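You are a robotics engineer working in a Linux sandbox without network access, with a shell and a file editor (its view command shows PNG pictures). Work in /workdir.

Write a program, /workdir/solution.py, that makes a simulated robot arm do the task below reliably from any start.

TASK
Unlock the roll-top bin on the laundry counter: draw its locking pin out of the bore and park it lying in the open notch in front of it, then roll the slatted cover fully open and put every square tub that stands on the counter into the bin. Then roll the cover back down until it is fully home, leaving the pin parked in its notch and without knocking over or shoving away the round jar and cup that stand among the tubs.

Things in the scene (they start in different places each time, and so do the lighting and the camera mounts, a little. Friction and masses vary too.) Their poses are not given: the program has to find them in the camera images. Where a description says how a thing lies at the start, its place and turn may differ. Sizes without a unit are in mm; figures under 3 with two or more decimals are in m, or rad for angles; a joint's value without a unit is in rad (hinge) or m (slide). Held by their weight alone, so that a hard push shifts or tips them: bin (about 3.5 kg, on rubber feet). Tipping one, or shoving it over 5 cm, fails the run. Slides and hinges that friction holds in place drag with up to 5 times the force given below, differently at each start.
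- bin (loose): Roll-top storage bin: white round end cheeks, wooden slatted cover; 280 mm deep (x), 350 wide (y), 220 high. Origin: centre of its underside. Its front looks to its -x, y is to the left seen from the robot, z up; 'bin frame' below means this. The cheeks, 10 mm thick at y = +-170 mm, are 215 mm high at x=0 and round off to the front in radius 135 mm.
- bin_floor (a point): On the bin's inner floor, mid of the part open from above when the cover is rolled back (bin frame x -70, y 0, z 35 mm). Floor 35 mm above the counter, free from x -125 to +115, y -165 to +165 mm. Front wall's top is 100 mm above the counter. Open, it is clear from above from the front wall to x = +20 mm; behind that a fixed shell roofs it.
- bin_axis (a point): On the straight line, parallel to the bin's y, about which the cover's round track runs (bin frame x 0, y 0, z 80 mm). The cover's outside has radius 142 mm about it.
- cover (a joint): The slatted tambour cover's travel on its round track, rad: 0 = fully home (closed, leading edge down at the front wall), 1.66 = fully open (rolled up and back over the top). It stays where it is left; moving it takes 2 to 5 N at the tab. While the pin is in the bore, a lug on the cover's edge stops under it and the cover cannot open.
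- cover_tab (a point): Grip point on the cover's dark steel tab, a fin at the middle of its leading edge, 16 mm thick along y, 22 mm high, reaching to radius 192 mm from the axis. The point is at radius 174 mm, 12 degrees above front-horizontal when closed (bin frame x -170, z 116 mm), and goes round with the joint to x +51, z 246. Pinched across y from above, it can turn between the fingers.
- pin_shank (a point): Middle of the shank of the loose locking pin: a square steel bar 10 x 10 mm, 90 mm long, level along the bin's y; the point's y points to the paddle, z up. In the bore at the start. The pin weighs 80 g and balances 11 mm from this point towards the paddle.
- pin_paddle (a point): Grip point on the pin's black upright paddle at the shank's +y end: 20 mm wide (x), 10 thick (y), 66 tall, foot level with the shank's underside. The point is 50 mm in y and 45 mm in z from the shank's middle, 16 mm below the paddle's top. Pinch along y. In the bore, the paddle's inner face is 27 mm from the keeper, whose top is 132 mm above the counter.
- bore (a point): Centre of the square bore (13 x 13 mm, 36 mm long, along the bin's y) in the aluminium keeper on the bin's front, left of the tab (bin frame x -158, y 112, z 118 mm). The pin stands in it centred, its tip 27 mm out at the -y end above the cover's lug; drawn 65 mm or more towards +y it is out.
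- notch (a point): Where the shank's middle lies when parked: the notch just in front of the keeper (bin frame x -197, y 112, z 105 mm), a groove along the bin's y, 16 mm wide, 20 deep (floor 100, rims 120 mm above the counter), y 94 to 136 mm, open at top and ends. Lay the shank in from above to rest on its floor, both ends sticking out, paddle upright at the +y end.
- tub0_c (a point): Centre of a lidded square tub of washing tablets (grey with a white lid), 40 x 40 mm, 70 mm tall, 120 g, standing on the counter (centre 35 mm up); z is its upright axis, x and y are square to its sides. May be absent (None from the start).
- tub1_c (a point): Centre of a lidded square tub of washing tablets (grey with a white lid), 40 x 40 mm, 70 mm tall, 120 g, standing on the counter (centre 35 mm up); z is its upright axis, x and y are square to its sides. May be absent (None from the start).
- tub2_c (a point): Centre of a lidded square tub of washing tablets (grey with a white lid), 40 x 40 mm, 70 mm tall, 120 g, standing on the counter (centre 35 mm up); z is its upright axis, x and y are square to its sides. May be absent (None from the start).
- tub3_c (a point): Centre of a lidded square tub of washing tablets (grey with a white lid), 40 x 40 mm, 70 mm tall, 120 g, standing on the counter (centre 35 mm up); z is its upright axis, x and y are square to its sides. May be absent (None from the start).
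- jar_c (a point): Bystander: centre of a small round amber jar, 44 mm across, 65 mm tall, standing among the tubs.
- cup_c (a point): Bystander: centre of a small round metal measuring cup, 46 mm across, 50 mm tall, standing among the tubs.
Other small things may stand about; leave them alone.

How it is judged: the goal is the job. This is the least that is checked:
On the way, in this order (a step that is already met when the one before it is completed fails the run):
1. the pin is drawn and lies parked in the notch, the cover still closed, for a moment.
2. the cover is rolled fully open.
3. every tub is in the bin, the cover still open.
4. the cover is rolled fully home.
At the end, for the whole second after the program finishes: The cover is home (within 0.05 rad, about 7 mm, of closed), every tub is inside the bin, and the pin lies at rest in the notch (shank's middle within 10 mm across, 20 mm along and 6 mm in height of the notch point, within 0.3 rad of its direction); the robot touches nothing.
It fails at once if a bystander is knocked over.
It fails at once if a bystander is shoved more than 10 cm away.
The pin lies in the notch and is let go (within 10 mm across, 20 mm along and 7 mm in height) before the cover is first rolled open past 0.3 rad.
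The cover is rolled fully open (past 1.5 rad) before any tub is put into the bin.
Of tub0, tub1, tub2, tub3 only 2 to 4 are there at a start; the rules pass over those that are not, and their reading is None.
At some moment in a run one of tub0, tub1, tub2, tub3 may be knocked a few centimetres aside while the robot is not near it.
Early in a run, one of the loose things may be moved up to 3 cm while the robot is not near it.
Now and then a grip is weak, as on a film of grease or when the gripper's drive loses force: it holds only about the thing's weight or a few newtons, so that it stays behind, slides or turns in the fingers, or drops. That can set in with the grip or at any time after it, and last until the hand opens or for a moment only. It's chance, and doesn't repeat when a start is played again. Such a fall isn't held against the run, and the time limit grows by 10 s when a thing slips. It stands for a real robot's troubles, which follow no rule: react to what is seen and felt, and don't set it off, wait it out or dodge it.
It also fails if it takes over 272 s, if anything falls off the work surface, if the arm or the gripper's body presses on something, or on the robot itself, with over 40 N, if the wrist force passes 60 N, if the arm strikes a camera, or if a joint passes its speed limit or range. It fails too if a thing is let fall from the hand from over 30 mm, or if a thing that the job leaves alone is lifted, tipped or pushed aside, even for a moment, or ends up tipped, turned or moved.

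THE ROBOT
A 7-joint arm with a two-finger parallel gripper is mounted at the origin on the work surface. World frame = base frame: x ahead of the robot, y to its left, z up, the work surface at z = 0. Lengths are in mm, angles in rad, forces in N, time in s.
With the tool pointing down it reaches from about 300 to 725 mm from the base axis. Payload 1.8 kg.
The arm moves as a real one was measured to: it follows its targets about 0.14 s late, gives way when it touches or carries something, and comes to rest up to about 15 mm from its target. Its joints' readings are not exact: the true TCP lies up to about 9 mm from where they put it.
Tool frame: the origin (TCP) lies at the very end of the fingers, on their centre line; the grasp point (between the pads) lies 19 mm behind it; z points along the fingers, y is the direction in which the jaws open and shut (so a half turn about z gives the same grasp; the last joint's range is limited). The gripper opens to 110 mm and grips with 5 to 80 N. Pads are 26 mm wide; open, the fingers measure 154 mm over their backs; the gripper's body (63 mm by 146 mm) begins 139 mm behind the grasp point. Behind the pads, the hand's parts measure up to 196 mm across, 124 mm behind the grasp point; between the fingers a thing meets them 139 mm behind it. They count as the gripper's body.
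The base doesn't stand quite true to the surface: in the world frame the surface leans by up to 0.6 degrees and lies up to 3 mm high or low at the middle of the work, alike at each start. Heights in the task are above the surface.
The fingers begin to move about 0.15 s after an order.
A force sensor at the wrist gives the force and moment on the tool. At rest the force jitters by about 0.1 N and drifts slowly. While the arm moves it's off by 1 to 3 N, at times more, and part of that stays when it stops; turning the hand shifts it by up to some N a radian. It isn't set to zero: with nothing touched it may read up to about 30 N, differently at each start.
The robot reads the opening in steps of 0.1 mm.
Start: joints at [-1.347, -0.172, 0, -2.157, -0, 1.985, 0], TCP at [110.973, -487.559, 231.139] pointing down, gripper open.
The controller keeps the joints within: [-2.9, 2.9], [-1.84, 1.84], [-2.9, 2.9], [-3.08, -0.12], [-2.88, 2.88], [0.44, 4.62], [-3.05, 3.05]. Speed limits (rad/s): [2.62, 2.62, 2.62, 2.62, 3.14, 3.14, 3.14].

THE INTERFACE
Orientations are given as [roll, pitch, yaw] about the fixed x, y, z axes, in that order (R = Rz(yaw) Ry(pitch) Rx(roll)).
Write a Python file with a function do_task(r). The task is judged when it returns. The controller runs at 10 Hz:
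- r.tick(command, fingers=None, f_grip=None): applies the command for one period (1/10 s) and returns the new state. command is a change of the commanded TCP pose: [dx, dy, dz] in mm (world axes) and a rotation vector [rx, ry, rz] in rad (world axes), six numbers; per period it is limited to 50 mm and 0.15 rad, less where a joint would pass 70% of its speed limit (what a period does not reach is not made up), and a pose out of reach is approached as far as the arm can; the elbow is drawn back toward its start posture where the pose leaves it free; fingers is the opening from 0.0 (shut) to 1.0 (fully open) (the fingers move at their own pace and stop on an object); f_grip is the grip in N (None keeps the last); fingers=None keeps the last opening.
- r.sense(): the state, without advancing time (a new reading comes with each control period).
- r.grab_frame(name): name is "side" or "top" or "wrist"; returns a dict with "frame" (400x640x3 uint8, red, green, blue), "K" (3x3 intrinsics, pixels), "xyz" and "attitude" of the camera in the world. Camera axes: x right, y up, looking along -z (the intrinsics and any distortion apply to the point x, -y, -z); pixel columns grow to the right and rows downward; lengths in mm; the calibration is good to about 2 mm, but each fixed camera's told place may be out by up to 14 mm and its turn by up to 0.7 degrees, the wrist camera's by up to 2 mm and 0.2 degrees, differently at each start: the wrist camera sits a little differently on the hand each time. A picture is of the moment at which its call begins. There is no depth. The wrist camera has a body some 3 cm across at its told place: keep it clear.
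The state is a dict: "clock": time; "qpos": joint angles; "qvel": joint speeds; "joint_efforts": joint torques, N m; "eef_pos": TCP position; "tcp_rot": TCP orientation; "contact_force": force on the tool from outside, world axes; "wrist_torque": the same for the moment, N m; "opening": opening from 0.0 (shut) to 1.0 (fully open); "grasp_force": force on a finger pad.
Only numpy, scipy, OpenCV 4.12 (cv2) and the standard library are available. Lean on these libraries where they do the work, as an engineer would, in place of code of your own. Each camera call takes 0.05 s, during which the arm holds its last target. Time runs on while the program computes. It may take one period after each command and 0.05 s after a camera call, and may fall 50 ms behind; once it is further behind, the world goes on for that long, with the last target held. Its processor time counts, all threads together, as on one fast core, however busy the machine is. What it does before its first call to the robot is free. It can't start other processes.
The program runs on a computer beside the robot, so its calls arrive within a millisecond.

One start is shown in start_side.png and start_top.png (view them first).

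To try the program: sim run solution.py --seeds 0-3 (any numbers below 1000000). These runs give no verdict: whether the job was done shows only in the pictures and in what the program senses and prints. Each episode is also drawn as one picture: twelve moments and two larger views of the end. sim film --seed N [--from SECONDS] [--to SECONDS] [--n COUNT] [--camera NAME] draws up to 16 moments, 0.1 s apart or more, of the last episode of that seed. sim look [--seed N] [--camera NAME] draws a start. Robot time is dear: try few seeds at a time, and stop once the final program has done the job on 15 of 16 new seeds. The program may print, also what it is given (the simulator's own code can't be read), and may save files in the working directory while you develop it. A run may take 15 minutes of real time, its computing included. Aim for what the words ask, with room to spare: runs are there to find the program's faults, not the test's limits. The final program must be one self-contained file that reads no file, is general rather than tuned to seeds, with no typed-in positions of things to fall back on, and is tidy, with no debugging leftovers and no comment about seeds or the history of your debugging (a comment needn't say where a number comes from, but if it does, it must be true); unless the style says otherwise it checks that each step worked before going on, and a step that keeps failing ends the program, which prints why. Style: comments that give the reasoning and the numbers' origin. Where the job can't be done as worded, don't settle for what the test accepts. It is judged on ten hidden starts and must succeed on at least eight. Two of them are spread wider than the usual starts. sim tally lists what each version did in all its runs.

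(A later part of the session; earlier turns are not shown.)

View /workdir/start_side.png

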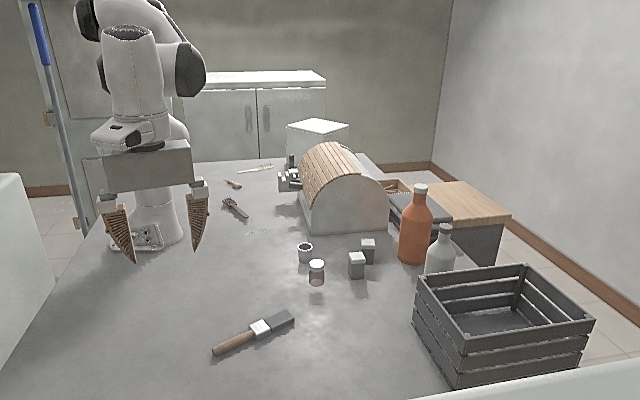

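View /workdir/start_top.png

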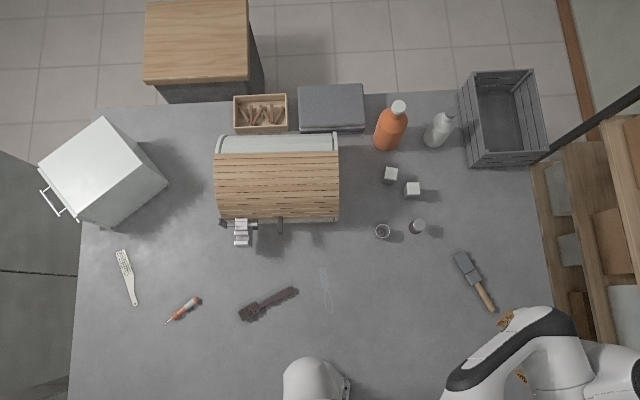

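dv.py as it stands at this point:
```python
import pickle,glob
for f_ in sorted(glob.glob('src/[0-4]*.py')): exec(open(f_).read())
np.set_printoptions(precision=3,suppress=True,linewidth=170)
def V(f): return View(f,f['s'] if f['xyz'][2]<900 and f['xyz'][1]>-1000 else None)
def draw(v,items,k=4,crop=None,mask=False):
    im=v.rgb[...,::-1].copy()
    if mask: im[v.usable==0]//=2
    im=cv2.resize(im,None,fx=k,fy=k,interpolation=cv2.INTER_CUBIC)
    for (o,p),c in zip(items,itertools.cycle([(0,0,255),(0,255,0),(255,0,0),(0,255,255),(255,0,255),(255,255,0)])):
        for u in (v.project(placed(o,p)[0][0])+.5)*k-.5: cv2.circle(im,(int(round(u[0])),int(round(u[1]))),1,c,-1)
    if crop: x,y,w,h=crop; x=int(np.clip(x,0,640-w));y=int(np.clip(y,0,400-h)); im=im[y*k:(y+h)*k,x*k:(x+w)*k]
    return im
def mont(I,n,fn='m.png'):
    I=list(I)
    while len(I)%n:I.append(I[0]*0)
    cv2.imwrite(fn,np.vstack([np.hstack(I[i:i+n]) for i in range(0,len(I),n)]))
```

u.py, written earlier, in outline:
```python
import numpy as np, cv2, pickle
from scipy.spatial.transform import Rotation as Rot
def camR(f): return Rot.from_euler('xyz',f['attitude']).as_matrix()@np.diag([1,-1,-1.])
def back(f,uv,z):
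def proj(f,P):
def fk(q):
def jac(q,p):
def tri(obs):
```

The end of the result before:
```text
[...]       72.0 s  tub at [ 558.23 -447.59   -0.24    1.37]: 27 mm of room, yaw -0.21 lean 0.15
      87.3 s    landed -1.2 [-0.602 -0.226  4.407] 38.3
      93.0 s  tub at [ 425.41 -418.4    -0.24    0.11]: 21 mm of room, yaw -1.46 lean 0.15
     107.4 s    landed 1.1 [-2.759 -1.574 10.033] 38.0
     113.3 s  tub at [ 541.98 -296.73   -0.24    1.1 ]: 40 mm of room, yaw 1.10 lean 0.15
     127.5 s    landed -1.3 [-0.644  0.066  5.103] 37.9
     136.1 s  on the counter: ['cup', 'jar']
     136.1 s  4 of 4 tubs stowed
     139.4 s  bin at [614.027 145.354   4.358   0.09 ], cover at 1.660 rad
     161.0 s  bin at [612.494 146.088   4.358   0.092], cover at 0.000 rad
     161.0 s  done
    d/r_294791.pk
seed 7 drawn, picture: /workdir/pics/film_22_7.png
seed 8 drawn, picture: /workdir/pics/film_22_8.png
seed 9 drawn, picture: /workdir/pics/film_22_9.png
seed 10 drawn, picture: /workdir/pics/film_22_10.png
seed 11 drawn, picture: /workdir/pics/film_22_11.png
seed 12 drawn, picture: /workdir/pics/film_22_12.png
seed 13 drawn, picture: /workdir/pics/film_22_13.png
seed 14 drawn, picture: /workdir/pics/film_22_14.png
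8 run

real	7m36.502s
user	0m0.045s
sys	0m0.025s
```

```bash
cd /workdir; sed -n '/^seed 12: ran/,/^seed 14: ran/p' o1.txt | grep -v "stroke\|True"; cat > t12.py <<'E'
from dv import *
import sys
F,L=pickle.load(open(sys.argv[1],'rb'))
sel=[f for f in F if eval(sys.argv[2],{'t':f['s']['clock']})]
I=[]
for f in sel:
    im=f['frame'][...,::-1].copy();cv2.putText(im,'%.1f'%f['s']['clock'],(5,20),0,.7,(0,255,255),2);I.append(im)
mont(I,3,sys.argv[3])
E
python3 t12.py d/r_280164.pk "t<5 or 50<t<130" m.png;python3 t12.py d/r_299009.pk "t<5 or 110<t" m2.png
```

View /workdir/m.png

View /workdir/m2.png

```text
seed 12: ran (167.17 s, 18.57 s of it while the program computed)
  peaks (forces smoothed over 0.04 s; joint_speed as a share of its limit): {'wrist_N': 13.93, 'joint_speed': 0.68}
  printed:
          jar [ 476.518 -266.949    1.376   -0.   ] 0.73
          upright [ 655.65  -306.802    5.713    0.096] 0.71
          cup [ 463.584 -371.916    2.389   -0.157] 0.57
          upright [ 576.144 -391.142   -4.153    0.623] 0.5
          upright [ 393.639 -501.495   -6.726    0.049] 0.34
       6.6 s  on the counter: ['upright', 'upright', 'upright', 'jar', 'cup']
      11.3 s  bin at [639.893 198.457   7.145  -0.073], cover at 0.000 rad
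      13.5 s  pin at [-157.5  112.4  116.5] -0.004, match 0.66 0.24
      24.9 s    False [-196.862  110.098  102.697] [-0.058 -0.587  4.576] 7.9
      28.2 s  pin at [-197.   109.2  105. ] -0.003, match 0.31 0.66
      28.2 s  pin parked
      49.3 s  bin at [641.227 198.385   7.145  -0.071], cover at 1.660 rad
          cup [ 461.857 -371.433    1.376    0.179] 0.55
      53.3 s  missed a tub
          jar [ 476.635 -266.699    1.566   -0.   ] 0.73
          upright [ 655.872 -306.854    4.354    0.123] 0.72
          upright [ 649.616 -378.968    3.29     0.576] 0.64
          cup [ 463.926 -372.975    1.774   -0.12 ] 0.6
          upturned [ 649.951 -379.943    2.85     0.546] 0.68
          upturned [ 637.986 -345.432   -0.545   -0.064] 0.29
      58.6 s  on the counter: ['upright', 'upright', 'upturned', 'jar', 'cup']
          upright [ 656.229 -304.301    1.377    0.118] 0.74
          upright [ 649.559 -376.436    1.376    0.558] 0.67
          cup [ 658.078 -262.235    1.376   -0.   ] 0.32
      65.7 s  tub at [ 656.23 -304.3     1.38    0.12]: -4 mm of room, yaw -1.45 lean 0.45
          upright [ 655.313 -304.14     1.378    0.137] 0.7
      81.3 s    landed -0.2 [-1.602 -0.589  5.162] 38.2
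          upturned [ 649.113 -378.622    1.379    0.555] 0.69
          upturned [ 650.319 -335.616    1.376    0.288] 0.32
          upturned [ 714.633 -386.277    1.376    0.481] 0.29
      87.3 s  tub at [ 650.32 -335.62    1.38    0.29]: -22 mm of room, yaw -1.28 lean 0.15
          upturned [ 647.915 -379.224    1.381    0.532] 0.5
      91.2 s  missed a tub
          jar [ 476.571 -266.785    1.467   -0.   ] 0.73
          upright [ 649.448 -379.334    3.48     0.572] 0.64
          cup [ 463.613 -371.842    1.447    0.164] 0.56
          upturned [ 649.998 -379.973    2.892    0.549] 0.7
          upturned [ 631.972 -343.954   -6.21     0.472] 0.34
      98.1 s  on the counter: ['upright', 'upturned', 'jar', 'cup']
          upright [ 649.418 -377.527    1.376    0.563] 0.71
          cup [ 740.054 -512.103    1.379   -0.   ] 0.51
     105.3 s  tub at [ 649.42 -377.53    1.38    0.56]: -19 mm of room, yaw -1.01 lean 0.3
          upright [ 648.226 -377.416    1.377    0.572] 0.67
     121.3 s    landed 2.6 [-1.904 -0.834  4.283] 37.9
          upturned [ 710.276 -380.837    1.377    0.478] 0.3
     127.0 s  tub at [ 710.28 -380.84    1.38    0.48]: -13 mm of room, yaw 0.48 lean 0.45
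     130.0 s  missed a tub
          jar [ 476.53  -266.937    1.265    0.   ] 0.74
          cup [ 463.685 -372.012    0.715   -0.158] 0.58
     136.8 s  on the counter: ['jar', 'cup']
     136.8 s  2 of 3 tubs stowed
     143.6 s  bin at [641.067 198.265   7.145  -0.072], cover at 1.660 rad
     165.7 s  bin at [640.051 199.608   7.145  -0.074], cover at 0.000 rad
     165.7 s  done
    d/r_280164.pk
seed 13: ran (116.72 s, 5.07 s of it while the program computed)
  peaks (forces smoothed over 0.04 s; joint_speed as a share of its limit): {'wrist_N': 24.16, 'joint_speed': 0.57}
  printed:
          jar [ 443.981 -281.455    1.432   -0.173] 0.73
          upright [ 564.111 -202.446    0.145    0.875] 0.71
          upright [ 418.944 -352.325   -0.19    -0.079] 0.67
          upright [ 565.954 -377.726    2.888    0.583] 0.65
          upright [ 609.305 -139.753    0.972    0.819] 0.64
          cup [ 471.463 -189.054    1.572    0.209] 0.57
       6.6 s  on the counter: ['upright', 'upright', 'upright', 'upright', 'jar', 'cup']
      11.3 s  bin at [638.774 125.495   6.161  -0.057], cover at 0.000 rad
      13.5 s  pin at [-158.3  112.   116.5] 0.000, match 0.64 0.20
      24.1 s    False [-196.664  110.136  103.024] [-0.596 -0.382  4.607] 7.9
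      27.4 s  pin at [-195.5  107.8  105. ] 0.003, match 0.19 0.70
      27.4 s  pin parked
      48.9 s  bin at [640.605 126.089   6.161  -0.051], cover at 1.660 rad
          upright [ 566.782 -376.35     1.202    0.601] 0.71
      52.5 s  tub at [ 566.78 -376.35    1.2     0.6 ]: 57 mm of room, yaw 0.60 lean 0.15
          upright [ 565.75  -376.356    1.203    0.584] 0.66
      68.1 s    landed 0.2 [-0.795  0.131  4.269] 37.9
          upright [ 421.203 -349.681    1.202   -0.068] 0.7
          jar [ 445.797 -279.358    1.202    0.047] 0.63
          cup [ 468.337 -226.01     1.202   -0.   ] 0.35
      73.6 s  tub at [ 421.2  -349.68    1.2    -0.07]: 32 mm of room, yaw 1.50 lean 0.15
          upright [ 419.795 -349.961    1.204   -0.082] 0.69
      87.6 s    landed 0.2 [-1.35  -0.223  4.694] 37.9
          jar [ 442.694 -275.491    1.201   -0.206] 0.73
          upright [ 562.384 -197.393    1.202    0.873] 0.73
          upright [617.25  -75.793   1.204   0.853] 0.65
          cup [ 470.049 -182.799    1.202    0.202] 0.5
      93.5 s  tub at [ 562.38 -197.39    1.2     0.87]: 20 mm of room, yaw -2.27 lean 0.15
          upright [ 562.052 -197.285    1.208    0.867] 0.71
     108.1 s    landed -0.5 [-0.618 -0.554  3.681] 38.1
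          upright [620.216 -78.321   1.202   0.834] 0.58
          cup [ 474.571 -186.585    1.203   -0.057] 0.56
          upright [731.715 -18.668   1.202  -0.074] 0.35
     113.0 s  tub at [620.22 -78.32   1.2    0.83]: -13 mm of room, yaw 0.83 lean 0.45
    Stopped: the hand ran into something.
    d/r_299009.pk
seed 14: ran (162.52 s, 6.97 s of it while the program computed)
```

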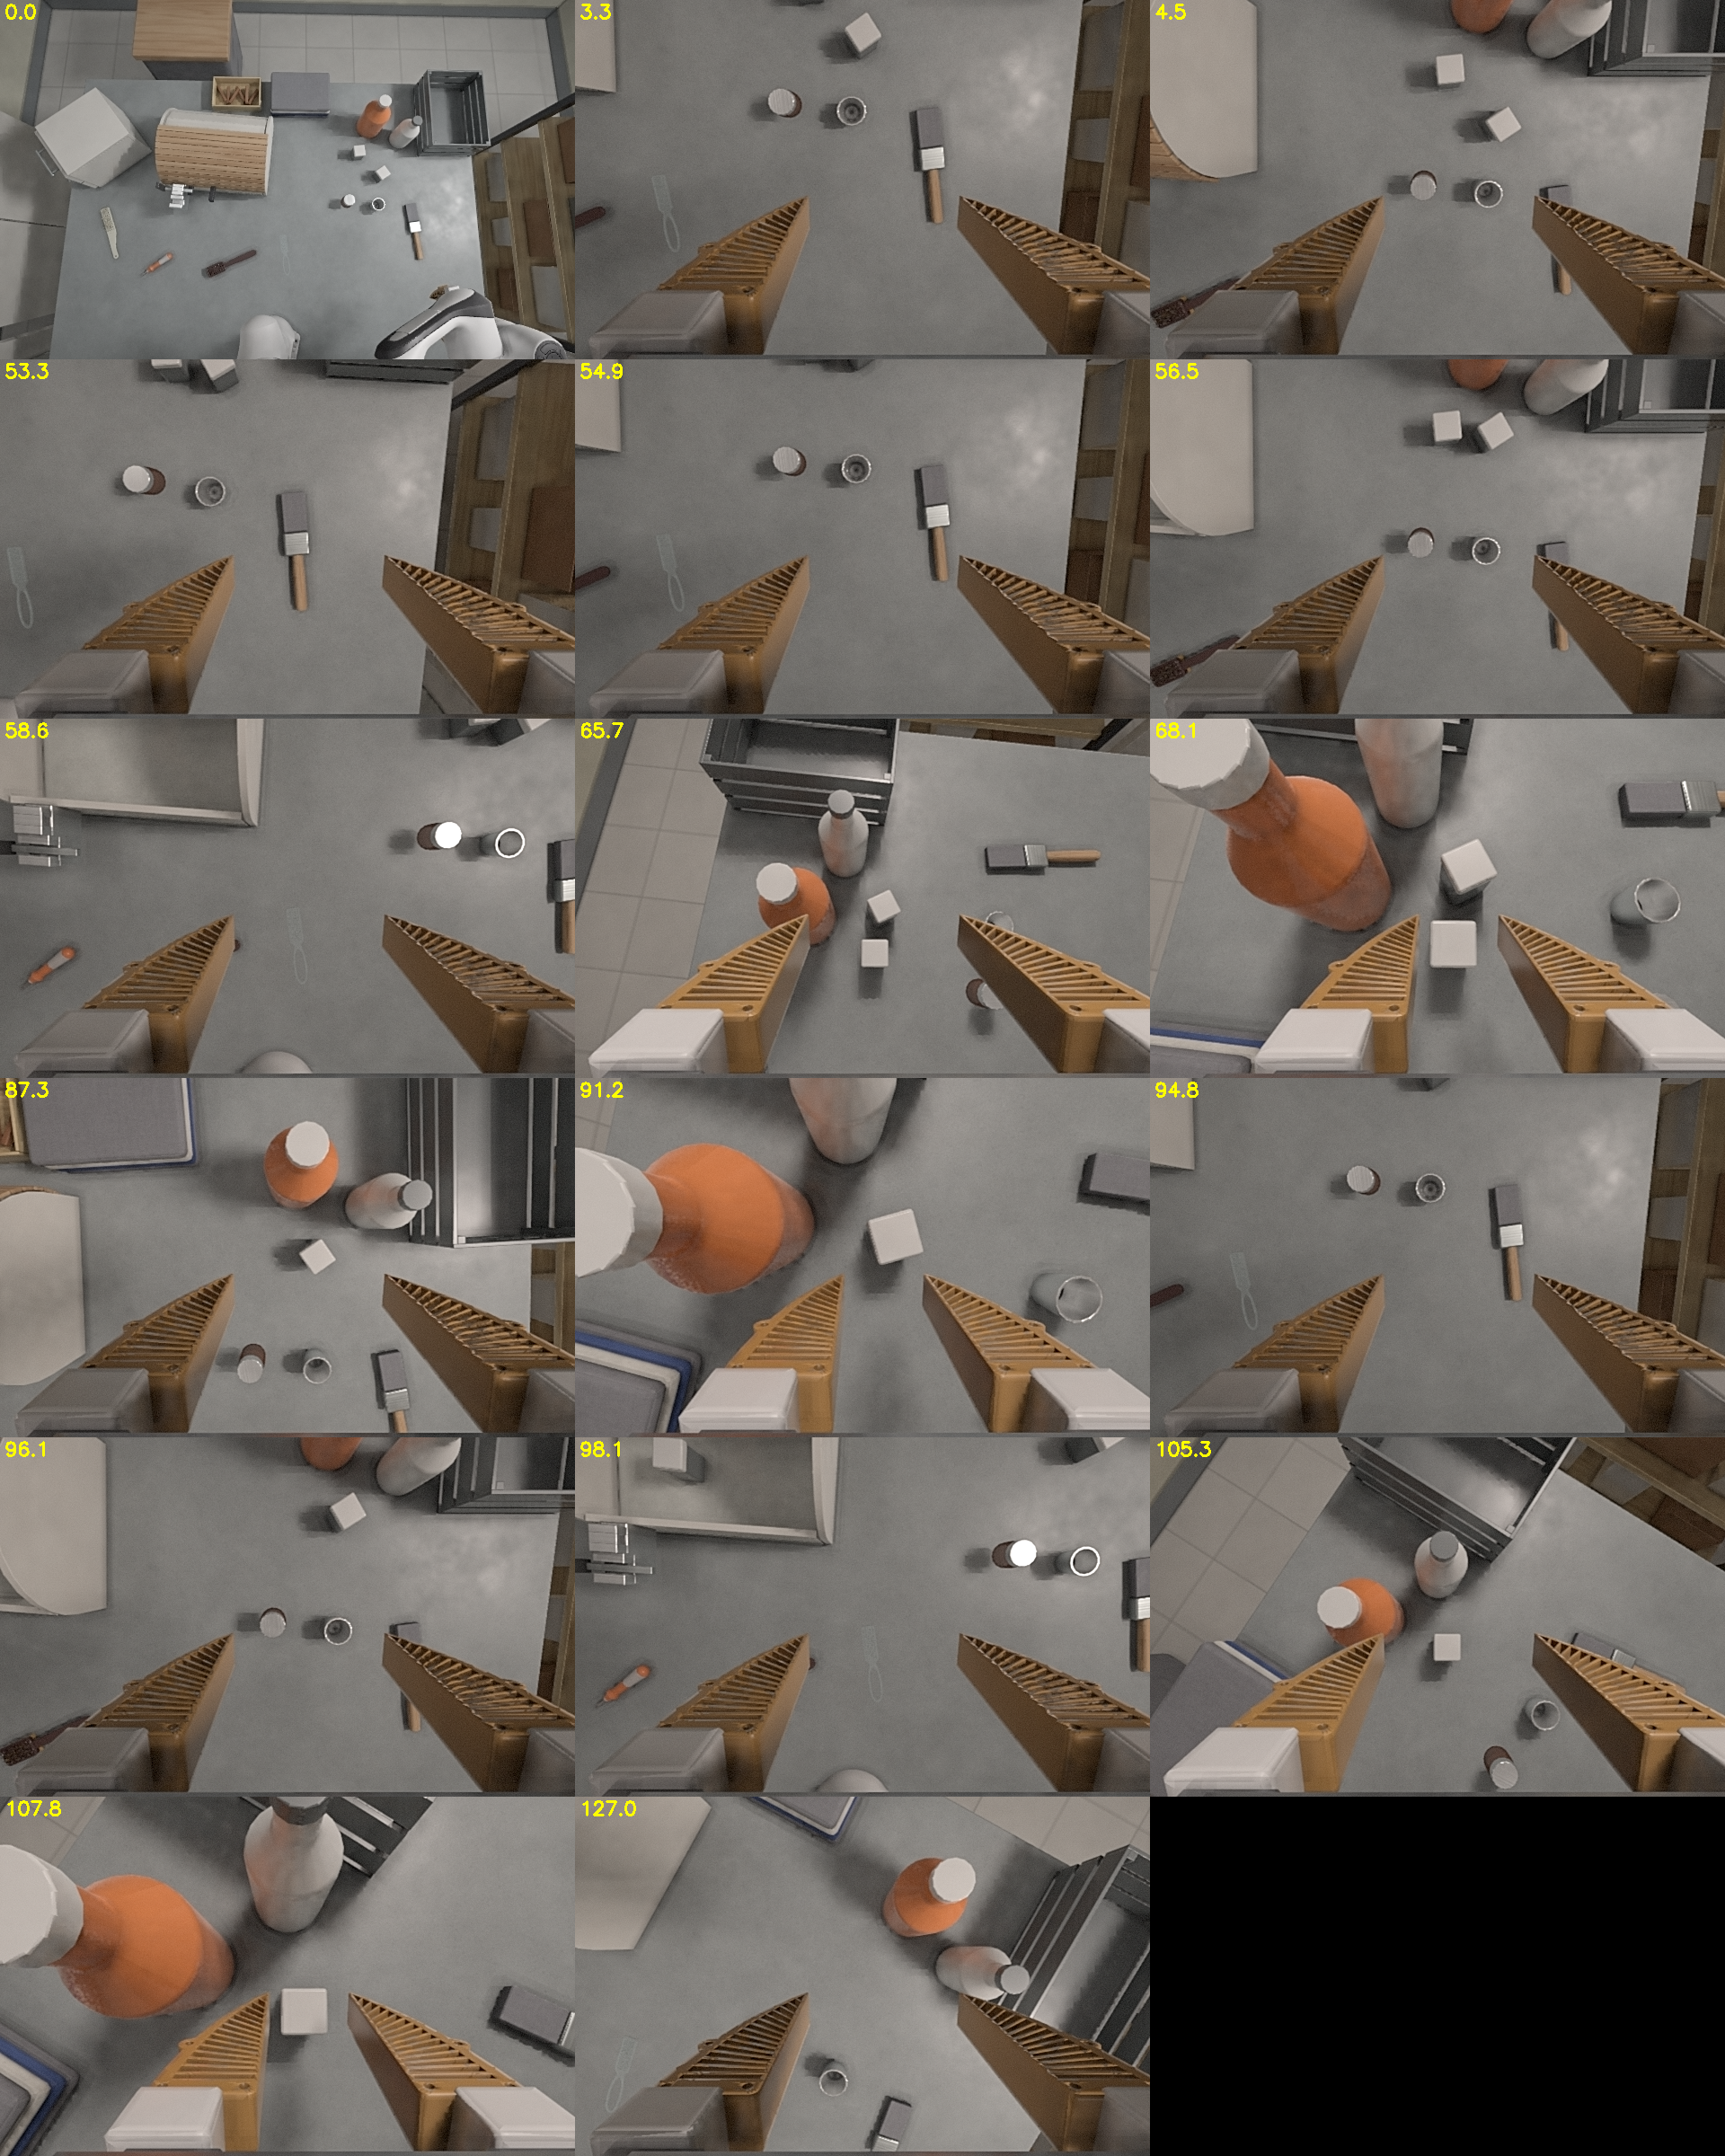

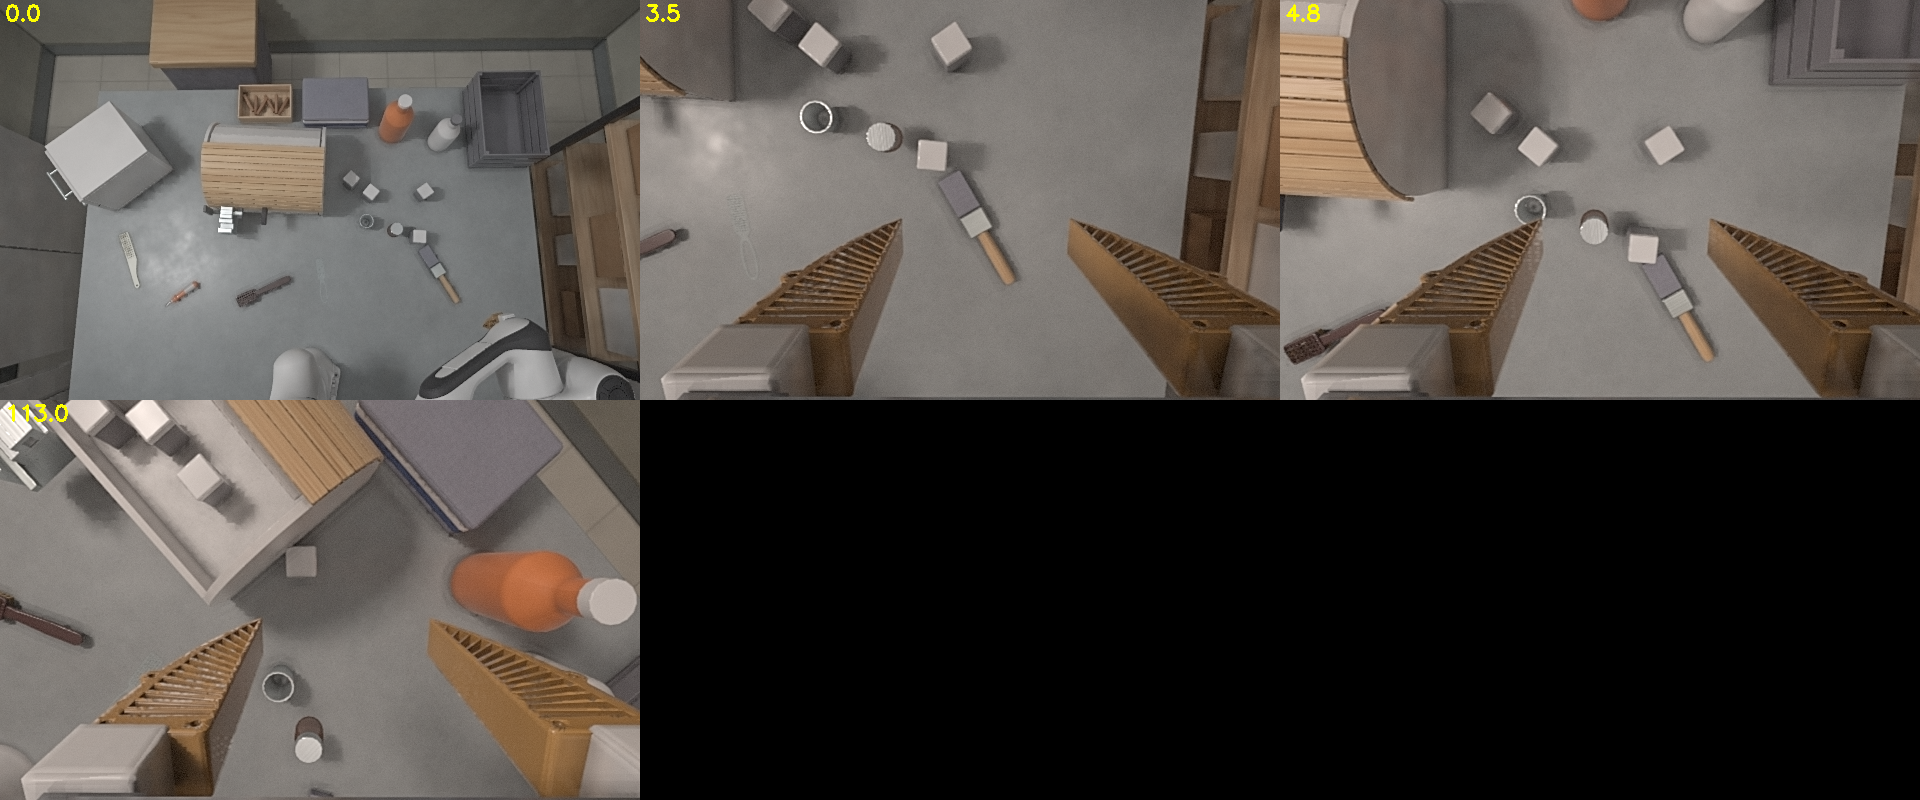

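```bash
cd /workdir; mv d/r_* keep/; cat > t13.py <<'E'
from dv import *
from u import tri
F,L=pickle.load(open('keep/r_280164.pk','rb'))
g=lambda t:min(F,key=lambda f:abs(f['s']['clock']-t))
k=1920/1725
def px(x,y): x*=k;y*=k;return (x%640,y%400)
a,b,c,d=g(65.7),g(87.3),g(105.3),g(127.0)
o=tri([(a,px(776,883)),(b,px(307,1143)),(c,px(1339,1606)),(d,px(952,1879))]);w=tri([(a,px(841,802)),(b,px(415,1194)),(c,px(1444,1545)),(d,px(1014,1979))]);print(o,w)
I=[]
for f in (a,b,d,F[0]):
    it=[(np.vstack([circle(45,0,n=40),circle(45,165,n=40),circle(20,o[2],n=30)]),[*o[:2],0,0]),(np.vstack([circle(35,0,n=40),circle(35,135,n=40),circle(15,w[2],n=30)]),[*w[:2],0,0])]
    v=V(f);u=v.project(np.r_[(o+w)[:2]/2,120]);I.append(draw(v,it,4,(u[0]-110,u[1]-90,220,180)))
mont(I,2)
E
python3 t13.py
```

View /workdir/m.png

```text
[ 771.783 -355.893  235.477] [ 721.369 -472.861  199.85 ]
```

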